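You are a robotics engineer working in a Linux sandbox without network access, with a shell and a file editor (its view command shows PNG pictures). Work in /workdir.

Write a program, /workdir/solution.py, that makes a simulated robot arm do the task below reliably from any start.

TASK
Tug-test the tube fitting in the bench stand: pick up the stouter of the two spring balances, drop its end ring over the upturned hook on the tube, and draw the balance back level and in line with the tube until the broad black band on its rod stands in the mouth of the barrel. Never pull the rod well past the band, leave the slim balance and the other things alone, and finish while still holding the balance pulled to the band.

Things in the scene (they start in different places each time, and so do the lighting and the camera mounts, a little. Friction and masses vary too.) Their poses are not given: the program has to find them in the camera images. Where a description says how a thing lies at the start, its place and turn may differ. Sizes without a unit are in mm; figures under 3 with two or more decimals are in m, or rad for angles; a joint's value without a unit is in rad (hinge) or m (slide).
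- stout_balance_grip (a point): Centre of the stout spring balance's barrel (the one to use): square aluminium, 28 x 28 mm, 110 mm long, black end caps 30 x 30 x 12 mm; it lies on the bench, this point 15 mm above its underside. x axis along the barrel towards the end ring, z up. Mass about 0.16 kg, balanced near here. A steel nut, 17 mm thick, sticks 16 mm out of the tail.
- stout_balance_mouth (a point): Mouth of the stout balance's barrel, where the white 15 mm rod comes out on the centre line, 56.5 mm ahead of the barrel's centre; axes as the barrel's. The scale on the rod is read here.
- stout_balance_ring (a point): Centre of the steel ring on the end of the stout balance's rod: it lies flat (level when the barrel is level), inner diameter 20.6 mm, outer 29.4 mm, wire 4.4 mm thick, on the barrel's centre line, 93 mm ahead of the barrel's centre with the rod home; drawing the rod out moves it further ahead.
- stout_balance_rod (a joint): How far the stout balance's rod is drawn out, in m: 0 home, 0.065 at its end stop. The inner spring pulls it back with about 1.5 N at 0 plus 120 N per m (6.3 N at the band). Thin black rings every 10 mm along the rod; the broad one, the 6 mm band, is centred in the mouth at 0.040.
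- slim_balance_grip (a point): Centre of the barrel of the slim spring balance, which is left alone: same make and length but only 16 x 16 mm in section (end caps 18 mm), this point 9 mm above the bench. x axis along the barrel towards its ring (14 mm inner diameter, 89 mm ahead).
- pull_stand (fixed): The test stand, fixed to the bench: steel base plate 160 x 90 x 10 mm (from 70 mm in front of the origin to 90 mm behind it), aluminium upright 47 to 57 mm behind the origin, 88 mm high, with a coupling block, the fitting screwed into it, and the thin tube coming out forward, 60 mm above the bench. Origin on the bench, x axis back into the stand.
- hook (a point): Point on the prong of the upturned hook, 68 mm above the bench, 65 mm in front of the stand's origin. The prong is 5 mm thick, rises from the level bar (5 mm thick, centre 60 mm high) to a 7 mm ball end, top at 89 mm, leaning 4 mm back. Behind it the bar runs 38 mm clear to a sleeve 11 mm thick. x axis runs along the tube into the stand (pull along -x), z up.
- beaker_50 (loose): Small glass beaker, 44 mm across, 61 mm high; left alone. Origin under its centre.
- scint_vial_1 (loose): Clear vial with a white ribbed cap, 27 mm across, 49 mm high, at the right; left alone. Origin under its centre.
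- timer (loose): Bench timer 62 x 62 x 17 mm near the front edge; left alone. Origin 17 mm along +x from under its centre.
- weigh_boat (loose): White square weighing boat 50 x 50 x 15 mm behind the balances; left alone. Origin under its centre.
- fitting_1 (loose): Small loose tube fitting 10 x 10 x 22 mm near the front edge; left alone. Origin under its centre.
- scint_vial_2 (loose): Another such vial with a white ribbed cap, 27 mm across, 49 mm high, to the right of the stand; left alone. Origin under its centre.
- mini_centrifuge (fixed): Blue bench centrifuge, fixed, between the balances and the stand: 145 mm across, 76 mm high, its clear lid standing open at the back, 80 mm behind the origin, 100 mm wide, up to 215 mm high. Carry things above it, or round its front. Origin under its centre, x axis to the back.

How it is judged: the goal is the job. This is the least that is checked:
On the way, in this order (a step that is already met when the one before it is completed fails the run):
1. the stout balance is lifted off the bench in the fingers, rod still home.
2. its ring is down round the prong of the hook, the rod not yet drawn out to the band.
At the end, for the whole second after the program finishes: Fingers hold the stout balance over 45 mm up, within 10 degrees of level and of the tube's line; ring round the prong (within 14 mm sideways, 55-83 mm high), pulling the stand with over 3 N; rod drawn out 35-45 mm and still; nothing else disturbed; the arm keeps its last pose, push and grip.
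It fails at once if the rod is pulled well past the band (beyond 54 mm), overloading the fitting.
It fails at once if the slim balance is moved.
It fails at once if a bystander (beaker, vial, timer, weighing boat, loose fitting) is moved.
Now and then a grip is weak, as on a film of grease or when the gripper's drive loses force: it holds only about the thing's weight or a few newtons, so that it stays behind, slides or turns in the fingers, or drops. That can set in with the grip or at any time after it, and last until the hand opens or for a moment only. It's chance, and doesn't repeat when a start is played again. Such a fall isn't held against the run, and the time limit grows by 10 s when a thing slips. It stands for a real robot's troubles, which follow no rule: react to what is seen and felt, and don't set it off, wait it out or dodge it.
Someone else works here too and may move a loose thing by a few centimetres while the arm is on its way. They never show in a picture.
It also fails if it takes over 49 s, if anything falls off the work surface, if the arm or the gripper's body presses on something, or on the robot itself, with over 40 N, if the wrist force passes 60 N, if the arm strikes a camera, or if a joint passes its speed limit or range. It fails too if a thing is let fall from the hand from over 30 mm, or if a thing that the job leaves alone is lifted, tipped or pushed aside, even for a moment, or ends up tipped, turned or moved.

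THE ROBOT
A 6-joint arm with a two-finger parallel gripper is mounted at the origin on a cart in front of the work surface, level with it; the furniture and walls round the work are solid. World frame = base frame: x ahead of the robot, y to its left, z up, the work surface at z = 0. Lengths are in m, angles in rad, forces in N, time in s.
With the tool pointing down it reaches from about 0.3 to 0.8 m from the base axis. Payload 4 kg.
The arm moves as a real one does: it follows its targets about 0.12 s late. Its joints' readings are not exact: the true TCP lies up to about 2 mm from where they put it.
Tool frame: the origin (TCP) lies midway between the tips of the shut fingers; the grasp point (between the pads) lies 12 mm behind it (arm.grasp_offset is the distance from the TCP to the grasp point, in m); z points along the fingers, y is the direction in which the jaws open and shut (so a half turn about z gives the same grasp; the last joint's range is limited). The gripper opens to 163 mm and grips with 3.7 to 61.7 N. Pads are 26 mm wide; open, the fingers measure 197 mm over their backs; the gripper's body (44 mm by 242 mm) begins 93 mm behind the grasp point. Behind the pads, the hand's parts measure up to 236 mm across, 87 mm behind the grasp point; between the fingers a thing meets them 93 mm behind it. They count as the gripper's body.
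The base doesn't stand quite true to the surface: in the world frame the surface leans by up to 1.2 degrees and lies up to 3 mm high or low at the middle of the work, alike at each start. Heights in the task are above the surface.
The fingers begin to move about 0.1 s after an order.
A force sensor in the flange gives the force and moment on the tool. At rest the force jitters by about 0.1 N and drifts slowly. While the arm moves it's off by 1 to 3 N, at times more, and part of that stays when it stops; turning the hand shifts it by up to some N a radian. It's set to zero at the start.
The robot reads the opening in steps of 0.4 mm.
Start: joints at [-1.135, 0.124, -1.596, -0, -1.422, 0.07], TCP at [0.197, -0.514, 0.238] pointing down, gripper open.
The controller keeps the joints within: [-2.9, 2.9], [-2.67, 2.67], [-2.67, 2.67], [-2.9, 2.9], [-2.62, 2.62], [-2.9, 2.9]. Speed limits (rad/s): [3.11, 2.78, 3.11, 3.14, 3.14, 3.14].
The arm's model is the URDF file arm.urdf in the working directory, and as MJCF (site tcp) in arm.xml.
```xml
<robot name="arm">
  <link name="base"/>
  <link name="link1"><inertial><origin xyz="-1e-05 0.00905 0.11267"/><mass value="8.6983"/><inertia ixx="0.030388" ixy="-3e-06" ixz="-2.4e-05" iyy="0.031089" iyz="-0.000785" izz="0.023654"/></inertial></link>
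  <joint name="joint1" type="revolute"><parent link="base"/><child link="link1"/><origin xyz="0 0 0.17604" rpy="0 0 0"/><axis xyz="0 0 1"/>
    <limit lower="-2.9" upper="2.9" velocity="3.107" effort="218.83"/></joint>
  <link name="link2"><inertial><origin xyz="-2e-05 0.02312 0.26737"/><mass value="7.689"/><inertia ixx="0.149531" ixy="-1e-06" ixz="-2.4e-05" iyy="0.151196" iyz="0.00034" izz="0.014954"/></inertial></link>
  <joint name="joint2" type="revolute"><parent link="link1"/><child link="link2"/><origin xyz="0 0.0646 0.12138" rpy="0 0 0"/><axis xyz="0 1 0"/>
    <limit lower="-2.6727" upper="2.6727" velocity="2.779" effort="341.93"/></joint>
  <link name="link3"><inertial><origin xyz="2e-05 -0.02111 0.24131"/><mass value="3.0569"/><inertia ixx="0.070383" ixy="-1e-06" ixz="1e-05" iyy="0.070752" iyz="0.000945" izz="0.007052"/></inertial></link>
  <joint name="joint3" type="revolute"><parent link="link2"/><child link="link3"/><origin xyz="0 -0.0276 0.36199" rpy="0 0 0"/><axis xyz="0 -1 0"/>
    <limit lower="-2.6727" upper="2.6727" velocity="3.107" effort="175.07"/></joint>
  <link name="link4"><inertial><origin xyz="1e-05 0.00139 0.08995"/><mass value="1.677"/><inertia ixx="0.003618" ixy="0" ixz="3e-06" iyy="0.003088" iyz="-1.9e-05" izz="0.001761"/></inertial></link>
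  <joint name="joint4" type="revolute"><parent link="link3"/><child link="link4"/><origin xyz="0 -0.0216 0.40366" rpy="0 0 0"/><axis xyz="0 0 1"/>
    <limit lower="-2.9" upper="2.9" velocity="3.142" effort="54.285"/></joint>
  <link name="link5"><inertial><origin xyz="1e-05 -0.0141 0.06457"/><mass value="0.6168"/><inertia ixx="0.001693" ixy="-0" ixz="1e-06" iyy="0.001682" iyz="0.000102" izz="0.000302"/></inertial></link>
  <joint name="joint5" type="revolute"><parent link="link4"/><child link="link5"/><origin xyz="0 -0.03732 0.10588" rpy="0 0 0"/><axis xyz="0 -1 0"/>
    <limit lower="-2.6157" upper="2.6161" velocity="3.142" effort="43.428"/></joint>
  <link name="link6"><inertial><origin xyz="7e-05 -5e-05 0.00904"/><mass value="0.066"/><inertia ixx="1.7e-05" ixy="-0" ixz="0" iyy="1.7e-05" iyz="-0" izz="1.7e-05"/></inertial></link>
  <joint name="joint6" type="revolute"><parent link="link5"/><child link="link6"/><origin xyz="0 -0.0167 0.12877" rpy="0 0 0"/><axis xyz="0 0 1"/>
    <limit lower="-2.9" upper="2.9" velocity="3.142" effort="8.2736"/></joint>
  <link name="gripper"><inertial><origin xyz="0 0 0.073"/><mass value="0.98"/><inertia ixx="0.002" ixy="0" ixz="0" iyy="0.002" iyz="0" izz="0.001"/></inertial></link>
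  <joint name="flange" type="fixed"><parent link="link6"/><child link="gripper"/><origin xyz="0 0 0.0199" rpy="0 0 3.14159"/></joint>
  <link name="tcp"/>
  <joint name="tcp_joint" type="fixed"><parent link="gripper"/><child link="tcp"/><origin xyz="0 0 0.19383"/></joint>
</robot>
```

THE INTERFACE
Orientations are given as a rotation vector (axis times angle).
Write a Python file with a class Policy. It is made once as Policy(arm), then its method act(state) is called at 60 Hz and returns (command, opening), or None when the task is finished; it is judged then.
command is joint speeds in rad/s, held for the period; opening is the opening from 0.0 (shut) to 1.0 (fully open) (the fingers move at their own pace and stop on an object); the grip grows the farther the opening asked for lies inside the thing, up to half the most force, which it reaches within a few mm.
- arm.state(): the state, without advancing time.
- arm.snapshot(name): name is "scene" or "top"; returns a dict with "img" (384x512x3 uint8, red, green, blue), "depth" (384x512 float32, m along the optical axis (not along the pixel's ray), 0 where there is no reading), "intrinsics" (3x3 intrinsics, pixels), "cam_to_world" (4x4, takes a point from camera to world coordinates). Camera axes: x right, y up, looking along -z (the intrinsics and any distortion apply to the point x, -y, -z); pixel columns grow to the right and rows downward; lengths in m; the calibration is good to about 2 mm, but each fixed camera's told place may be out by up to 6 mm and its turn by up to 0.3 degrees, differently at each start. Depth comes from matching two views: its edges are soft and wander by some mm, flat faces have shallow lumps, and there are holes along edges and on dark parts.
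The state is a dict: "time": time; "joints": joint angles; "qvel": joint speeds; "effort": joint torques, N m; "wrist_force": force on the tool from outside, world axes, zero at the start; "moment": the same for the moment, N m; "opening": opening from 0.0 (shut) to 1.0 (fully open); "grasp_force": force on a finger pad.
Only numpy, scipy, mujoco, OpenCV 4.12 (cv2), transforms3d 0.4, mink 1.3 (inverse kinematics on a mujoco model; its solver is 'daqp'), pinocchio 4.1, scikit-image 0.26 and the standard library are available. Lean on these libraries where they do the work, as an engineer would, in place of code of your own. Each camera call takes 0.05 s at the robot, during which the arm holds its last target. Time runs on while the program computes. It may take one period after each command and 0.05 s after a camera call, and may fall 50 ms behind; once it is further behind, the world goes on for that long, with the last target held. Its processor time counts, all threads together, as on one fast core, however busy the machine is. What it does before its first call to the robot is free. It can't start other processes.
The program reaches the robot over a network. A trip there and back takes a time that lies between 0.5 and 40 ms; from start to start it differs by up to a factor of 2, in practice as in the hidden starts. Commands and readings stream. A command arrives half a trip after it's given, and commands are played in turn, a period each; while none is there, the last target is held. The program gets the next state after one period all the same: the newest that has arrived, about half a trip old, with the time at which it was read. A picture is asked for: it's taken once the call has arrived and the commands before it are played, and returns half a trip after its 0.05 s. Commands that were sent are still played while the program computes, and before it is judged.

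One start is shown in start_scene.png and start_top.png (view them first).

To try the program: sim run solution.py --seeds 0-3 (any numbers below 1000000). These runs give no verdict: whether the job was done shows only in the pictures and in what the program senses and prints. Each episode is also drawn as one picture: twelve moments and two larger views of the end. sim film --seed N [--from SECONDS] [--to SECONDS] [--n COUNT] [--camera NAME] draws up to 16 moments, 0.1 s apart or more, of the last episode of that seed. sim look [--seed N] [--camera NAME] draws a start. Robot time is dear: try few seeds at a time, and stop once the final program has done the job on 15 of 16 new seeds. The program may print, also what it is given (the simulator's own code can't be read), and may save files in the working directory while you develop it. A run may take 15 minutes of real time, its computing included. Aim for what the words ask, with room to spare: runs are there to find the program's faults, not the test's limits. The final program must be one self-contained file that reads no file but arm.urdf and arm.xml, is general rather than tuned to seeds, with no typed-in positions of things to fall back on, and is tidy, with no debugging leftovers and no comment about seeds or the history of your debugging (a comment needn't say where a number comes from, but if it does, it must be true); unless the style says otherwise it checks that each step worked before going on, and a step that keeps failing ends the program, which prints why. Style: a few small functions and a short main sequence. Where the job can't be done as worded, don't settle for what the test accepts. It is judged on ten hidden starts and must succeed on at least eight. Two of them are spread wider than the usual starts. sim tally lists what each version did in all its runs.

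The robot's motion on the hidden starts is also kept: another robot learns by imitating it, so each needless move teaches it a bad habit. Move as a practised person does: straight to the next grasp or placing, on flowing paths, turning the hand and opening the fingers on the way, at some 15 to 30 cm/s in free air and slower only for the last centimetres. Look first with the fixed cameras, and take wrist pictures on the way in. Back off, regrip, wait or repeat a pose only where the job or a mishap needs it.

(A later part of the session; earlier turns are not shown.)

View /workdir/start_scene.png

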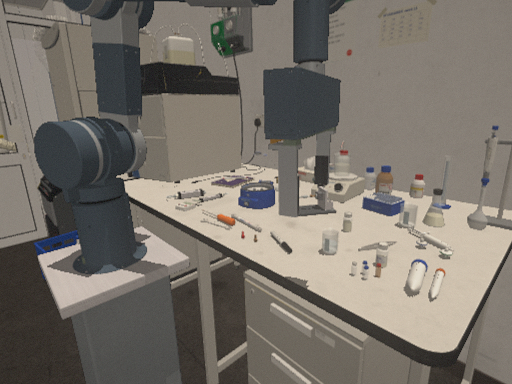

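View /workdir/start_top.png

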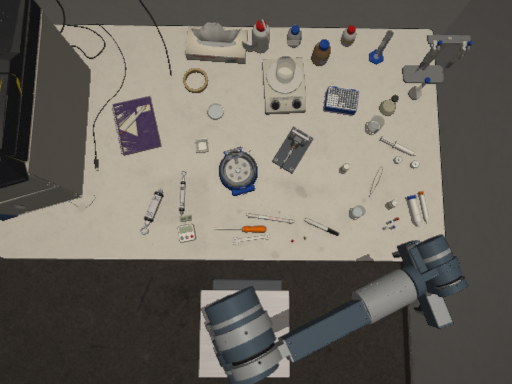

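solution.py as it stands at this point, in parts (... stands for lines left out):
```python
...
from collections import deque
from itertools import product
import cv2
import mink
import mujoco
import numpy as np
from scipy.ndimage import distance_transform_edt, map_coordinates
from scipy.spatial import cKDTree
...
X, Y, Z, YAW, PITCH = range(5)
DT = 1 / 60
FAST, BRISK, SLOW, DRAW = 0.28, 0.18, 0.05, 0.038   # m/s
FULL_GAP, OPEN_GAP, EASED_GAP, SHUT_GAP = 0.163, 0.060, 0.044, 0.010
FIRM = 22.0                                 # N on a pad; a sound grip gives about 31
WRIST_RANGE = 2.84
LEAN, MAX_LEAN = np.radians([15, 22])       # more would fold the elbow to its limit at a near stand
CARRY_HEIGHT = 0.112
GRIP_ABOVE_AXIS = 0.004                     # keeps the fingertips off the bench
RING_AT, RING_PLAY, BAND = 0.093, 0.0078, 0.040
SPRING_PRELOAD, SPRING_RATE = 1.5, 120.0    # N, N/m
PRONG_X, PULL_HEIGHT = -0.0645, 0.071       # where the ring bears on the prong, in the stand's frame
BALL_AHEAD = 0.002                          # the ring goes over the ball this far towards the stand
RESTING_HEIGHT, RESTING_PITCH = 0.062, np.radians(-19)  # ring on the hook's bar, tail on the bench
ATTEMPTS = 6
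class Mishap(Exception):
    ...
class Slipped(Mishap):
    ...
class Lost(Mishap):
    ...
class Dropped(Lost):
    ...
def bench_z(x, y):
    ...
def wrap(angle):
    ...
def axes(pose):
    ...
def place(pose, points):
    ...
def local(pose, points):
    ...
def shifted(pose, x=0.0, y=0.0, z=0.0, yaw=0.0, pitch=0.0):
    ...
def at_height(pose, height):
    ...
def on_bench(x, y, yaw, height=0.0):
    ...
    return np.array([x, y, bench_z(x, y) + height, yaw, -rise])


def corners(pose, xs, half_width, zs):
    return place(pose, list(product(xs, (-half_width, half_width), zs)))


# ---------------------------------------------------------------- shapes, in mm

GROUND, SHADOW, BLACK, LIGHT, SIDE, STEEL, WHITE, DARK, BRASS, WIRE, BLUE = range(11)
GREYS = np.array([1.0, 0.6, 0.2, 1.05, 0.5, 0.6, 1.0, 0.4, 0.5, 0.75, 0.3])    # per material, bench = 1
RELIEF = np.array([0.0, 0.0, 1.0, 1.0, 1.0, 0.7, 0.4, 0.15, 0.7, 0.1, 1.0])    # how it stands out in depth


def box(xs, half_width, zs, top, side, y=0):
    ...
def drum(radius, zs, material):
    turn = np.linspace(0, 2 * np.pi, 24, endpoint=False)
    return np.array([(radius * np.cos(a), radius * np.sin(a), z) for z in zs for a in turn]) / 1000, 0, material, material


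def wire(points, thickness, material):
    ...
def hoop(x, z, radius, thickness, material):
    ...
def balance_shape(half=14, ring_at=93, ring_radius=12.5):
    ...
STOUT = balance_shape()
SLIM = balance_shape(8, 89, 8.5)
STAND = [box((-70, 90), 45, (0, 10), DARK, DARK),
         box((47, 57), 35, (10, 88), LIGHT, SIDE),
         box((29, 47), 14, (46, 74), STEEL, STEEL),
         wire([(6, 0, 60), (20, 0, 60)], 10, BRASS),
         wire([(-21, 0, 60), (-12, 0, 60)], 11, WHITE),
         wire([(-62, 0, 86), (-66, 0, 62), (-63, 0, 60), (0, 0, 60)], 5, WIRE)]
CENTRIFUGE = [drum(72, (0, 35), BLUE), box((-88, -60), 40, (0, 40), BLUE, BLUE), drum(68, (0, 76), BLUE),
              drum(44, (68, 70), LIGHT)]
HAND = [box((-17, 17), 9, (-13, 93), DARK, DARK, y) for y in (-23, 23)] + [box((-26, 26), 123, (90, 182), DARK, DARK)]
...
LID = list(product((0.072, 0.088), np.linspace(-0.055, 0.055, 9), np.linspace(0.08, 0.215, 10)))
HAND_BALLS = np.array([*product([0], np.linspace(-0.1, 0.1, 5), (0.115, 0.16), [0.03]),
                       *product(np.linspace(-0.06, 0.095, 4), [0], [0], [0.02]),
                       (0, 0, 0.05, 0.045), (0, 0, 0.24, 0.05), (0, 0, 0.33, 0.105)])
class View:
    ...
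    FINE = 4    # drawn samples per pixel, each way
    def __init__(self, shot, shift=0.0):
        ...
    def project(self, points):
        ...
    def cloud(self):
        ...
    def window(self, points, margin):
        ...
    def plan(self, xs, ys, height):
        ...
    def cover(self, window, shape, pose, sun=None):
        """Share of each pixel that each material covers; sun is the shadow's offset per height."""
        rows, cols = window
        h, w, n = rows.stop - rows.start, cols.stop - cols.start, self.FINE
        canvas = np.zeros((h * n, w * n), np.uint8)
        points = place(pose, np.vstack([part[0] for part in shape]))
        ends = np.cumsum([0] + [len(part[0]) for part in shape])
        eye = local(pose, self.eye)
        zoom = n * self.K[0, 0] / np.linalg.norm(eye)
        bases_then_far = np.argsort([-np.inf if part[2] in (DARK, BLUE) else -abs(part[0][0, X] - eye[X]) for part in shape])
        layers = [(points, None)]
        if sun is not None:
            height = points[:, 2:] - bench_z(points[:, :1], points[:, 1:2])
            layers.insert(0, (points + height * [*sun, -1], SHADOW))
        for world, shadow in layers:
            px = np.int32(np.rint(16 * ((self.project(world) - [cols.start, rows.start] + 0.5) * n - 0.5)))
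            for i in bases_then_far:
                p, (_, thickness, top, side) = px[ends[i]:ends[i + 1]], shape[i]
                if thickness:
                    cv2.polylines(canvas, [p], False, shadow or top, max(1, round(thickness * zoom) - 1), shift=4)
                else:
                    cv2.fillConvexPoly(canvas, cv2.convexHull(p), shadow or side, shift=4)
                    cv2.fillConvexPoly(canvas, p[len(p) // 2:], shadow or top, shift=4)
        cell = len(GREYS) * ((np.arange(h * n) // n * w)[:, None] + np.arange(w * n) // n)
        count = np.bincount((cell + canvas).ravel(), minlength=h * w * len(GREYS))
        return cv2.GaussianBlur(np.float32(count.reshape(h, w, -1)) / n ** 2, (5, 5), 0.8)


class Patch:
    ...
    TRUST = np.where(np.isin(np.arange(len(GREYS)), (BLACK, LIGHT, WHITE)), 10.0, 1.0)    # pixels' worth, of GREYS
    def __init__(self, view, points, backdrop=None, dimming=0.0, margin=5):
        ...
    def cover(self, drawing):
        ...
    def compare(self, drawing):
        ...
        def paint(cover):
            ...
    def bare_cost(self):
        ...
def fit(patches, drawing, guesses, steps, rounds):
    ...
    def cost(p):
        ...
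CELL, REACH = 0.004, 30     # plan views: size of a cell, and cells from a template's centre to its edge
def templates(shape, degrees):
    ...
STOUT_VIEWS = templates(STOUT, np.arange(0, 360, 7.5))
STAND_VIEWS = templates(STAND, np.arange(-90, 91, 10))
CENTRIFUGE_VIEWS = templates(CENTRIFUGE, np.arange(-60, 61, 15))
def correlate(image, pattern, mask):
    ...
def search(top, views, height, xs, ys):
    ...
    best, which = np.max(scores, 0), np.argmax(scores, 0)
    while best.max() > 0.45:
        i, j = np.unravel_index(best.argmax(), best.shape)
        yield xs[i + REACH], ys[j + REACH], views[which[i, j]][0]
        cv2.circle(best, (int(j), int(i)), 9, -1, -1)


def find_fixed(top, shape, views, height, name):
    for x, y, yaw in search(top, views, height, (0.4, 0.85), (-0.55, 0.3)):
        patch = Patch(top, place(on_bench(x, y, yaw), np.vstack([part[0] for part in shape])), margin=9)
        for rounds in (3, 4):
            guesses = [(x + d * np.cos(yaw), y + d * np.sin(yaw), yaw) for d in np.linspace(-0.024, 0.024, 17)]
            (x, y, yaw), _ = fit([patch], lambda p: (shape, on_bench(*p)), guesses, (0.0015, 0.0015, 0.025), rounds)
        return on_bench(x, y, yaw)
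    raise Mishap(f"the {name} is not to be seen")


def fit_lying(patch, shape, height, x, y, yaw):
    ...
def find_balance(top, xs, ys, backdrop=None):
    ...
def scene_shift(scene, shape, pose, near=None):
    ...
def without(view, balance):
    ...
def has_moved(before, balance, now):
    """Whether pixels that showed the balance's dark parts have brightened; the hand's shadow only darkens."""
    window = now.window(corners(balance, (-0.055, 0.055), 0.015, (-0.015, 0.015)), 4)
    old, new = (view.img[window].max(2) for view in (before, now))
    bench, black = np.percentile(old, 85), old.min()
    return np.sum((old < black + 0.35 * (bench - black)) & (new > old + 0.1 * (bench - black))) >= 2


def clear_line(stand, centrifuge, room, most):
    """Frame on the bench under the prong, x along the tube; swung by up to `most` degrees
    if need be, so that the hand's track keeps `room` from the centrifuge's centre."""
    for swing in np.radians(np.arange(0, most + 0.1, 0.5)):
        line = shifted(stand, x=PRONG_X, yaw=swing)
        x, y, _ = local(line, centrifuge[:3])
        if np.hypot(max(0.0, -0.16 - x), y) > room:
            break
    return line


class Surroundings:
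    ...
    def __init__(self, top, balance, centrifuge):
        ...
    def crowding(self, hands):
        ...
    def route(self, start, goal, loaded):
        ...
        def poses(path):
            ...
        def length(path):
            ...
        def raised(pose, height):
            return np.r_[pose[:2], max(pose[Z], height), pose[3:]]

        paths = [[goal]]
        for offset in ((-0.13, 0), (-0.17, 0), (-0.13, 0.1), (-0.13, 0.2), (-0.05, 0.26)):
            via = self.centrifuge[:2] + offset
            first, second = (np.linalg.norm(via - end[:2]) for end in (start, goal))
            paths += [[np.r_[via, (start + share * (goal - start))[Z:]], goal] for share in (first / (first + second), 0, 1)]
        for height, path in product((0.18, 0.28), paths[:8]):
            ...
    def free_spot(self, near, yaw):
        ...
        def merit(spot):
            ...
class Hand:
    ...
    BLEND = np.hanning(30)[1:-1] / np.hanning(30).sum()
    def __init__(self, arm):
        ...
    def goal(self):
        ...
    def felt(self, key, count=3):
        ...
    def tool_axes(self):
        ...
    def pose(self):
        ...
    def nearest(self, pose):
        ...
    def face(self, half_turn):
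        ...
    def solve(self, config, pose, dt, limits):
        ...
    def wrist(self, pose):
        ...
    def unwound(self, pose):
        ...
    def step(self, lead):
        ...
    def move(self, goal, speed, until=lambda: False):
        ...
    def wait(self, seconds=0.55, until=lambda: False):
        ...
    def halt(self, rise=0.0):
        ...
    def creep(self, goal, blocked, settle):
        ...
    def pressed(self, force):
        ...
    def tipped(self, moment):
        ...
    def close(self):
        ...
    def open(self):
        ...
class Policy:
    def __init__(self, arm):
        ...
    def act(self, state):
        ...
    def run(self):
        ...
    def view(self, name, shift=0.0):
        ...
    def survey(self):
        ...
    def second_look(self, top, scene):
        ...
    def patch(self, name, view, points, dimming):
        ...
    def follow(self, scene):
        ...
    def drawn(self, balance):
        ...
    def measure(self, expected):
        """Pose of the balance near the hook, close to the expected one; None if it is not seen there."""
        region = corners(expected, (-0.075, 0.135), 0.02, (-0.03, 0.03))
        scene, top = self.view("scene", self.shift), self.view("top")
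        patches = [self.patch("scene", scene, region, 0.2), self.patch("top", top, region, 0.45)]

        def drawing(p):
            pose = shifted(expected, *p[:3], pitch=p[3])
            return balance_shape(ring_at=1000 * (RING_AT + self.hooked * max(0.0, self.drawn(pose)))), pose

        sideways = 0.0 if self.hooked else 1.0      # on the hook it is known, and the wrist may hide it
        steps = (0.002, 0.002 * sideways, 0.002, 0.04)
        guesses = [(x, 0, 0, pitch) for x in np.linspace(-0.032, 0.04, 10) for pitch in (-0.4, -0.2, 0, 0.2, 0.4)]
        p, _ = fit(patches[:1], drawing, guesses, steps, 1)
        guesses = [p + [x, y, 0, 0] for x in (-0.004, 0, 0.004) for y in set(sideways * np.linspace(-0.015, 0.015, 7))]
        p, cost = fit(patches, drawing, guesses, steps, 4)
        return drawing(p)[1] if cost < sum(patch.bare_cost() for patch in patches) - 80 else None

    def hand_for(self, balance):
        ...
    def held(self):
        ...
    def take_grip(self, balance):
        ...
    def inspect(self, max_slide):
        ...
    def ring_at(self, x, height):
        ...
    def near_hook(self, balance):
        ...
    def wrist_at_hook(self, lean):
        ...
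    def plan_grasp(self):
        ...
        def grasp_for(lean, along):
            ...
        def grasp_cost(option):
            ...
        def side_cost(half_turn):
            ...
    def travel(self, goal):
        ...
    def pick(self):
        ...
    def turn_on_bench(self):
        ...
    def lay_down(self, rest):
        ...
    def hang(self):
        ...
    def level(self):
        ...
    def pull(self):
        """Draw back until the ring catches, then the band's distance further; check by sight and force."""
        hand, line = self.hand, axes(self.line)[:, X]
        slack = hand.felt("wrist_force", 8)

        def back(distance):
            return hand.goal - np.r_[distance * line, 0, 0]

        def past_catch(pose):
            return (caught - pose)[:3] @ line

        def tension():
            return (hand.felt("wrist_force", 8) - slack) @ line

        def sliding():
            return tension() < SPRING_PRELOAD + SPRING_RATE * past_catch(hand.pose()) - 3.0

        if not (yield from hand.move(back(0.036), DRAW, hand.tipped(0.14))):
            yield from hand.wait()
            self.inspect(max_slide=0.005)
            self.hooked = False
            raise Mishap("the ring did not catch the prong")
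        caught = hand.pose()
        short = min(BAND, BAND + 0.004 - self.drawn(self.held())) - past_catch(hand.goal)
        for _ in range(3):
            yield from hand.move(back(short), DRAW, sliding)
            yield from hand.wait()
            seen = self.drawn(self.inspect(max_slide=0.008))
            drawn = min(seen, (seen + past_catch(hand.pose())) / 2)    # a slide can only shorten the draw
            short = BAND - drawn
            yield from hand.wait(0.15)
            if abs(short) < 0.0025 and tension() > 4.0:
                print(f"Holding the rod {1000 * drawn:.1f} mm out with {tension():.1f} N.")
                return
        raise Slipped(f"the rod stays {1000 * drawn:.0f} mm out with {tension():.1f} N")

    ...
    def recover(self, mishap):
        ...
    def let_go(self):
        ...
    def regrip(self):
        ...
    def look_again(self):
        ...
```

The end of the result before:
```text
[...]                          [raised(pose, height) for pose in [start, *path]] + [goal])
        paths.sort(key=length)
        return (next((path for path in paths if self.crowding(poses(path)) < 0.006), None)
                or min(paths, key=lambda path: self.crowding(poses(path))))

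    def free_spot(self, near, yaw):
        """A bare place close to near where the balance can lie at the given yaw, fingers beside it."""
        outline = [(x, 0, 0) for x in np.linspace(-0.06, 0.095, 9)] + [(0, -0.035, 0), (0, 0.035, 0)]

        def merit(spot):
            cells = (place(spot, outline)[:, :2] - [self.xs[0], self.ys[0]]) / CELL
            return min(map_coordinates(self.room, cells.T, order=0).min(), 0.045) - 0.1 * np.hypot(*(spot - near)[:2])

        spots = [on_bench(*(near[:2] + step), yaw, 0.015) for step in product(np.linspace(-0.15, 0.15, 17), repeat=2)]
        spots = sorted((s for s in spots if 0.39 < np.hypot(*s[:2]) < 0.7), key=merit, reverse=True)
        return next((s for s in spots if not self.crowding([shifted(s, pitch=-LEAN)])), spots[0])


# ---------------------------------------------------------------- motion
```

```bash
cd /workdir; python3 rp.py 2440892 >/dev/null
```

View /workdir/pics/p2440892.png

View /workdir/pics/o.png

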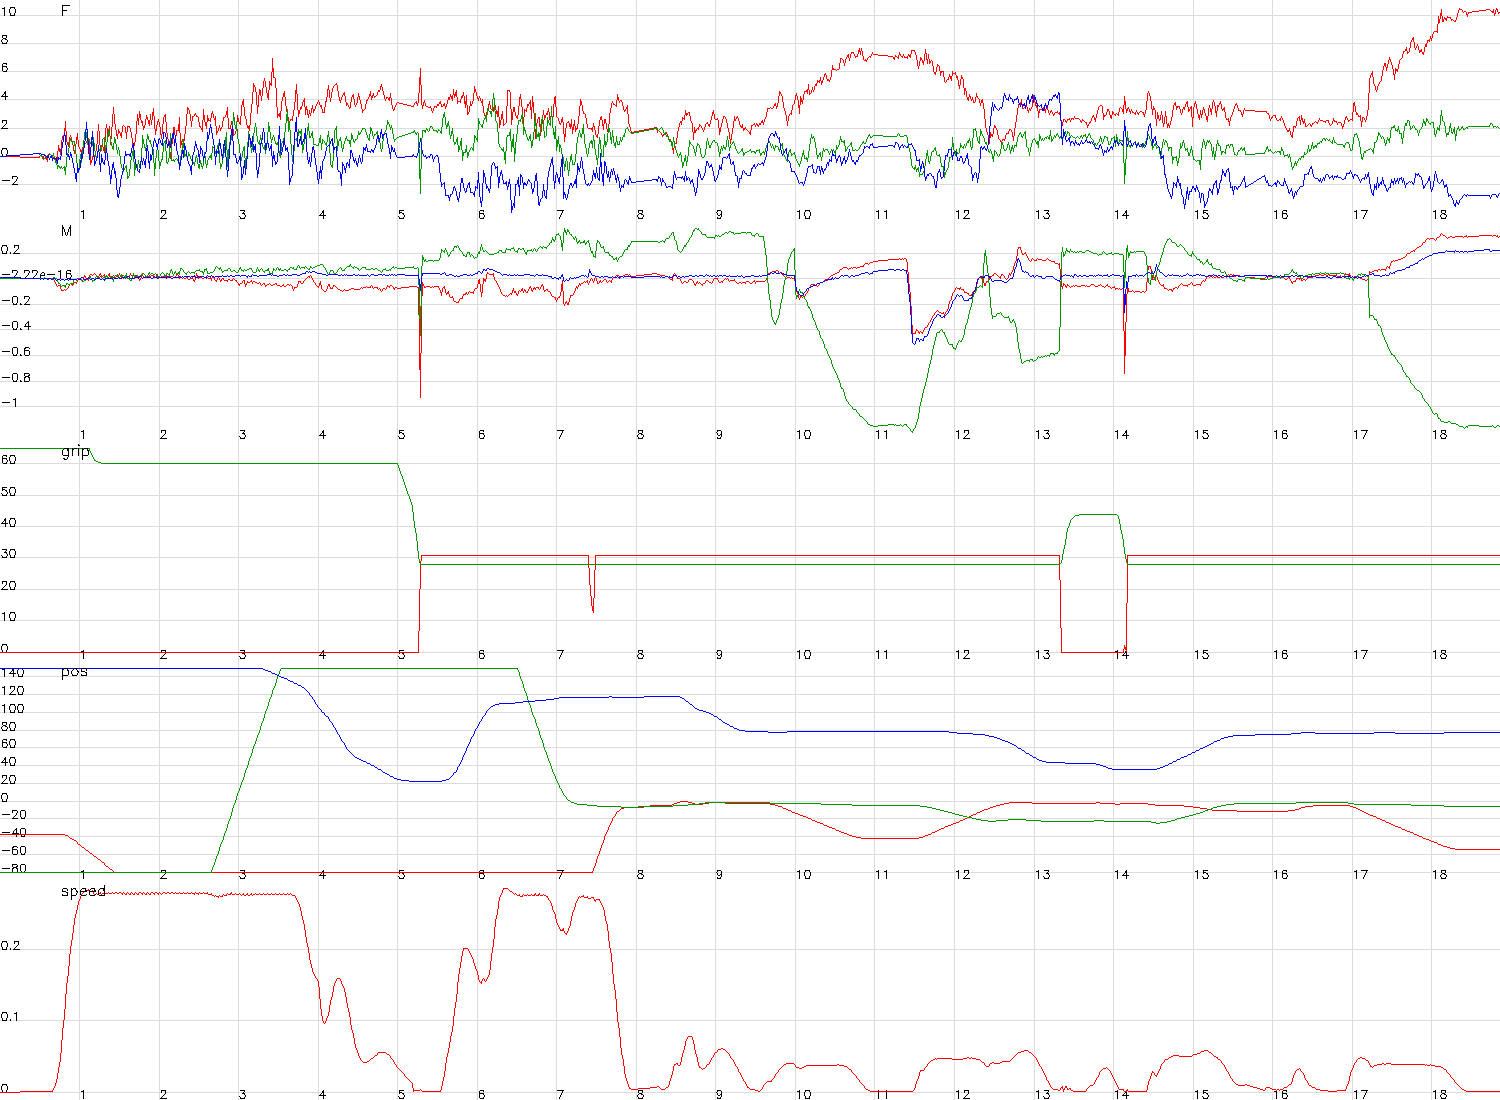

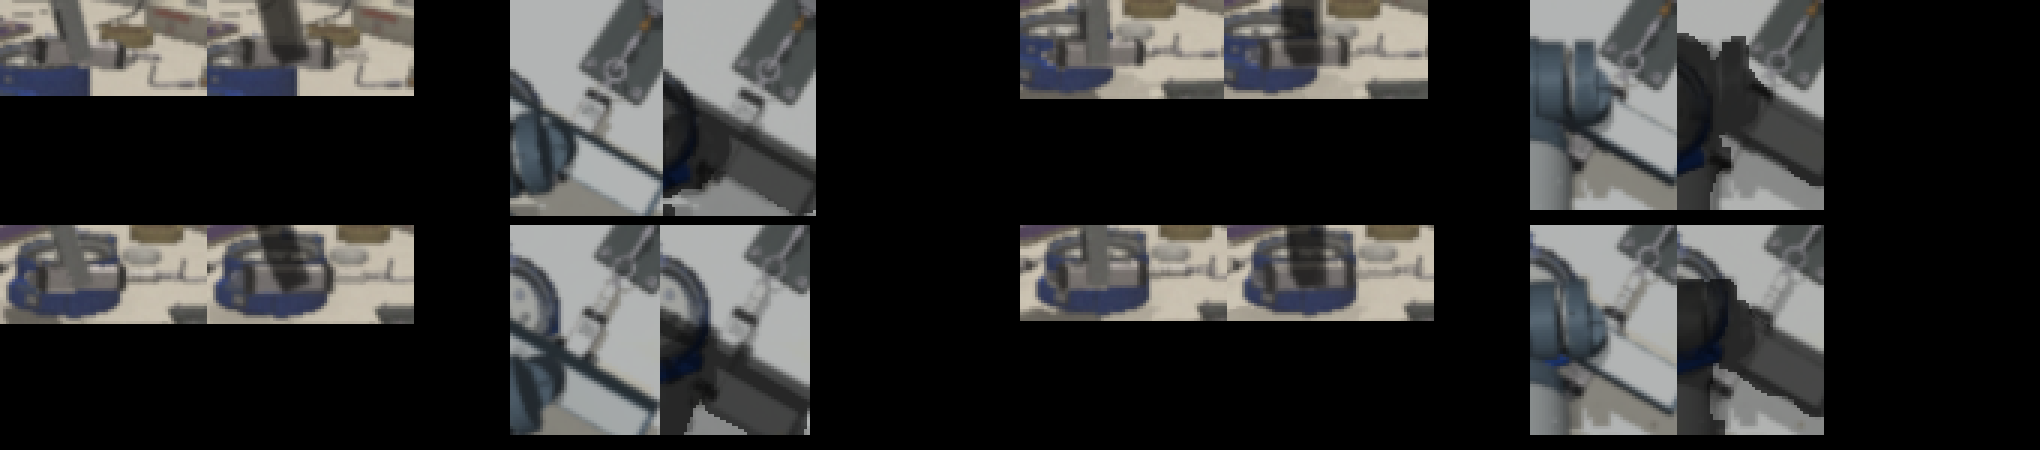

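```bash
cd /workdir; python3 - <<'E'
s=open('solution.py').read()
def rep(a,b):
    global s
    assert s.count(a)>=1,a
    s=s.replace(a,b)
rep("p, _ = fit(patches[:1], drawing, guesses, steps, 1)\n","""p, _ = fit(patches[:1], drawing, guesses, steps, 1)
        guesses = [p + [0, 0, z, pitch] for z in (-0.003, 0, 0.003) for pitch in np.linspace(-0.08, 0.08, 5)]
        p, _ = fit(patches[:1], drawing, guesses, steps, 1)
""")
rep('''        short = min(BAND, BAND + 0.004 - self.drawn(self.held())) - past_catch(hand.goal)
''','''        expected = self.drawn(self.held())    # zero if sight and touch agree
        short = BAND - (expected - np.clip(expected, -0.003, 0.003)) - past_catch(hand.goal)
''')
rep('''            seen = self.drawn(self.inspect(max_slide=0.008))
''','''            balance = self.inspect(max_slide=0.008)
            if abs(balance[PITCH]) > np.radians(7):
                raise Slipped(f"the balance hangs {np.degrees(balance[PITCH]):.0f} deg off level")
            seen = self.drawn(balance)
''')
rep('''    return np.array([(radius * np.cos(a), radius * np.sin(a), z) for z in zs for a in turn]) / 1000, 0, material, material''',
'''    points = [(radius * np.cos(a), radius * np.sin(a), z) for z in zs for a in turn]
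    return np.array(points) / 1000, 0, material, material''')
rep('''        bases_then_far = np.argsort([-np.inf if part[2] in (DARK, BLUE) else -abs(part[0][0, X] - eye[X]) for part in shape])
''','''        bases_then_far = np.argsort([-np.inf if top in (DARK, BLUE) else -abs(p[0, X] - eye[X])
                                     for p, _, top, _ in shape], kind="stable")
''')
rep('''            paths += [[np.r_[via, (start + share * (goal - start))[Z:]], goal] for share in (first / (first + second), 0, 1)]
''','''            for share in (first / (first + second), 0, 1):    # of the turn and descent, done by the via point
                paths.append([np.r_[via, (start + share * (goal - start))[Z:]], goal])
''')
rep("# ---------------------------------------------------------------- shapes, in mm\n","# ---------------------------------------------------------------- shapes, given in mm\n# A shape is a list of parts: (points, wire thickness or 0 for a solid, top material, side material).\n")
rep('''def clear_line(''','''# ---------------------------------------------------------------- keeping clear

def clear_line(''')
rep('''def find_fixed(top, shape, views, height, name):
''','''def find_fixed(top, shape, views, height, name):
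    """Pose of a thing fixed to the bench; the template match is loose along its x axis, so that is scanned."""
''')
open('solution.py','w').write(s)
E
awk 'length>120{print FNR": "$0}' solution.py; python3 rp.py 2440892 2352383 2264741 2020905 2199530| grep array | sed 's/np.float64//g;s/array//g' | cut -c1-130
```

```text
732:             raise Slipped(f"the balance slid {1000 * slide:.0f} mm and turned {np.degrees(turn):.0f} deg in the fingers")
7.9333 (([-3.085, -4.288, -4.041]), (5.347621569330583), ([-67.356,  -4.351,  99.54 ]), (-0.005024170102065406))
10.9833 (([ 0.602,  0.   , -2.65 ]), (2.1587779724832488), ([-101.499,   -2.622,   65.688]), (0.029226947293562372))
15.6583 (([-0.84 , -0.   , -2.157]), (0.6518003210180897), ([-69.619,  -0.808,  67.163]), (-0.0026416149330740213))
18.4667 (([ 0.815,  0.   , -1.235]), (0.34204826443733244), ([-111.431,   -3.345,   70.16 ]), (0.03924488413692015))
8.1333 (([ 6.225, -4.969, -0.377]), (1.4392534089669535), ([-57.507,  -2.556, 108.981]), (-0.014825212503042029))
11.5167 (([-0.119, -0.   ,  0.457]), (1.7794689852369838), ([-112.205,    0.189,   69.6  ]), (0.03986730782339476))
15.7833 (([7.388, 0.   , 0.105]), (2.583753026833659), ([-57.716,  -0.45 ,  64.015]), (-0.014584852880649285))
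18.6333 (([ 0.248, -0.   , -0.529]), (0.31122607984328915), ([-111.854,    0.294,   70.989]), (0.03955422493477728))
7.45 (([-6.767,  8.498,  0.604]), (-0.14858201579125835), ([-71.358,   9.983, 112.557]), (-0.0009428692470540428))
10.8583 (([ 8.023, -0.   , -3.279]), (0.9574226639552257), ([-105.712,    0.456,   67.036]), (0.03340166130855132))
13.9917 (([ 0.259, -3.535,  7.234]), (-12.331872175320912), ([-67.812,   5.092,  66.121]), (-0.010912544950962416))
19.1333 (([-2.073, -0.   ,  1.713]), (0.8929215699560482), ([-65.106,  -0.576,  70.304]), (-0.0072044534464218435))
21.9833 (([ 0.058,  0.   , -0.104]), (2.319460809062446), ([-115.544,    0.385,   68.066]), (0.04317587537926962))
22.9917 (([-0.229, -0.   , -1.251]), (-0.28466623642746935), ([-115.239,    0.827,   66.89 ]), (0.04290283081908289))
24.0167 (([-0.147, -0.   ,  0.368]), (0.1290750756523815), ([-112.719,    1.465,   66.907]), (0.04037198464889258))
15.1833 (([-8.531, -0.574, -2.755]), (-0.6234129152867323), ([-72.354,  -1.021, 111.784]), (4.8729902424951566e-05))
18.4833 (([-0.31 ,  0.   , -1.399]), (0.9387357452359284), ([-110.054,    0.595,   69.444]), (0.03774627758837573))
8.5 (([-18.333,  -9.559,  -0.058]), (0.07845271276366099), ([-81.436,  -6.553, 113.554]), (0.009134708113587894))
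14.475 (([0.691, 0.774, 1.063]), (0.2517522546328424), ([-59.748,  -0.624, 116.173]), (-0.012552561034994525))
17.825 (([0.554, 0.   , 1.192]), (0.39508481508747134), ([-111.586,    0.045,   72.413]), (0.03928513839164524))
```

```bash
cd /workdir; python3 - <<'E'
s=open('solution.py').read()
s=s.replace('mm and turned {np.degrees(turn):.0f} deg in the fingers")','mm and turned {np.degrees(turn):.0f} deg in the grip")')
open('solution.py','w').write(s)
E
sim run solution.py --seeds 200-207
```

```text
seed 200: ran (13.83 s, 0.69 s of it while the program computed)
  peaks (forces smoothed over 0.04 s; joint_speed as a share of its limit): {'wrist_N': 7.6, 'joint_speed': 0.72}
  printed:
    Holding the rod 38.9 mm out with 6.5 N.
seed 201: ran (12.88 s, 0.69 s of it while the program computed)
  peaks (forces smoothed over 0.04 s; joint_speed as a share of its limit): {'wrist_N': 7.15, 'joint_speed': 0.28}
  printed:
    Holding the rod 41.0 mm out with 7.0 N.
seed 202: ran (13.03 s, 0.62 s of it while the program computed)
  peaks (forces smoothed over 0.04 s; joint_speed as a share of its limit): {'wrist_N': 7.27, 'joint_speed': 0.53}
  printed:
    Holding the rod 39.9 mm out with 6.2 N.
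seed 203: ran (13.37 s, 1.18 s of it while the program computed)
  peaks (forces smoothed over 0.04 s; joint_speed as a share of its limit): {'wrist_N': 7.18, 'joint_speed': 0.53}; upsets: ['stout_balance was moved 23 mm at 3.2 s']
  printed:
    The balance has been moved.
    Holding the rod 40.0 mm out with 6.7 N.
seed 204: ran (12.65 s, 0.72 s of it while the program computed)
  peaks (forces smoothed over 0.04 s; joint_speed as a share of its limit): {'wrist_N': 6.67, 'joint_speed': 0.44}
  printed:
    Holding the rod 40.3 mm out with 6.9 N.
seed 205: ran (22.46 s, 1.43 s of it while the program computed)
  peaks (forces smoothed over 0.04 s; joint_speed as a share of its limit): {'wrist_N': 7.17, 'joint_speed': 0.52}; upsets: ['stout_balance was moved 21 mm at 4.1 s']
  printed:
    The balance has been moved.
    Mishap: the balance has been moved out of sight.
    Holding the rod 40.7 mm out with 6.6 N.
seed 206: ran (13.69 s, 1.1 s of it while the program computed)
  peaks (forces smoothed over 0.04 s; joint_speed as a share of its limit): {'wrist_N': 6.82, 'joint_speed': 0.43}; upsets: ['stout_balance was moved 22 mm at 3.6 s']
  printed:
    The balance has been moved.
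    Holding the rod 38.5 mm out with 6.9 N.
seed 207: ran (12.84 s, 1.02 s of it while the program computed)
  peaks (forces smoothed over 0.04 s; joint_speed as a share of its limit): {'wrist_N': 6.56, 'joint_speed': 0.27}; upsets: ['stout_balance was moved 16 mm at 2.9 s']
  printed:
    The balance has been moved.
    Holding the rod 39.7 mm out with 6.7 N.
seed 200 drawn, picture: /workdir/pics/film_65_200.png
seed 201 drawn, picture: /workdir/pics/film_65_201.png
seed 202 drawn, picture: /workdir/pics/film_65_202.png
seed 203 drawn, picture: /workdir/pics/film_65_203.png
seed 204 drawn, picture: /workdir/pics/film_65_204.png
seed 205 drawn, picture: /workdir/pics/film_65_205.png
seed 206 drawn, picture: /workdir/pics/film_65_206.png
seed 207 drawn, picture: /workdir/pics/film_65_207.png
8 run
```

```bash
cd /workdir; sim run solution.py --seeds 208-215
```

View /workdir/pics/film_65_205.png

```text
seed 208: ran (13.46 s, 0.58 s of it while the program computed)
  peaks (forces smoothed over 0.04 s; joint_speed as a share of its limit): {'wrist_N': 7.29, 'joint_speed': 0.29}
  printed:
    Holding the rod 40.5 mm out with 6.5 N.
seed 209: ran (13.42 s, 0.68 s of it while the program computed)
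  peaks (forces smoothed over 0.04 s; joint_speed as a share of its limit): {'wrist_N': 6.69, 'joint_speed': 0.29}
  printed:
    Holding the rod 38.7 mm out with 7.8 N.
seed 210: ran (13.93 s, 0.96 s of it while the program computed)
  peaks (forces smoothed over 0.04 s; joint_speed as a share of its limit): {'wrist_N': 7.69, 'joint_speed': 0.51}; upsets: ['stout_balance was moved 23 mm at 3.3 s']
  printed:
    The balance has been moved.
    Holding the rod 38.8 mm out with 7.1 N.
seed 211: ran (29.17 s, 1.84 s of it while the program computed)
  peaks (forces smoothed over 0.04 s; joint_speed as a share of its limit): {'wrist_N': 8.64, 'joint_speed': 0.7}; upsets: ['stout_balance was moved 22 mm at 3.1 s']
  printed:
    The balance has been moved.
    Mishap: the balance has been moved out of sight.
    Mishap: the balance is not seen in the fingers.
    The balance has been moved.
    Holding the rod 39.2 mm out with 6.7 N.
seed 212: ran (14.07 s, 0.64 s of it while the program computed)
  peaks (forces smoothed over 0.04 s; joint_speed as a share of its limit): {'wrist_N': 8.22, 'joint_speed': 0.39}
  printed:
    Holding the rod 39.2 mm out with 7.4 N.
seed 213: ran (13.17 s, 0.66 s of it while the program computed)
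  peaks (forces smoothed over 0.04 s; joint_speed as a share of its limit): {'wrist_N': 6.96, 'joint_speed': 0.3}
  printed:
    Holding the rod 39.8 mm out with 7.2 N.
seed 214: ran (13.93 s, 0.89 s of it while the program computed)
  peaks (forces smoothed over 0.04 s; joint_speed as a share of its limit): {'wrist_N': 7.59, 'joint_speed': 0.29}; upsets: ['stout_balance was moved 24 mm at 3.3 s']
  printed:
    The balance has been moved.
    Holding the rod 38.3 mm out with 5.9 N.
seed 215: ran (1.92 s, 0.52 s of it while the program computed)
  peaks (forces smoothed over 0.04 s; joint_speed as a share of its limit): {'wrist_N': 0.02, 'joint_speed': 0.0}
  printed:
    Giving up: the stout balance is not to be seen.
seed 208 drawn, picture: /workdir/pics/film_73_208.png
seed 209 drawn, picture: /workdir/pics/film_73_209.png
seed 210 drawn, picture: /workdir/pics/film_73_210.png
seed 211 drawn, picture: /workdir/pics/film_73_211.png
seed 212 drawn, picture: /workdir/pics/film_73_212.png
seed 213 drawn, picture: /workdir/pics/film_73_213.png
seed 214 drawn, picture: /workdir/pics/film_73_214.png
8 run
```

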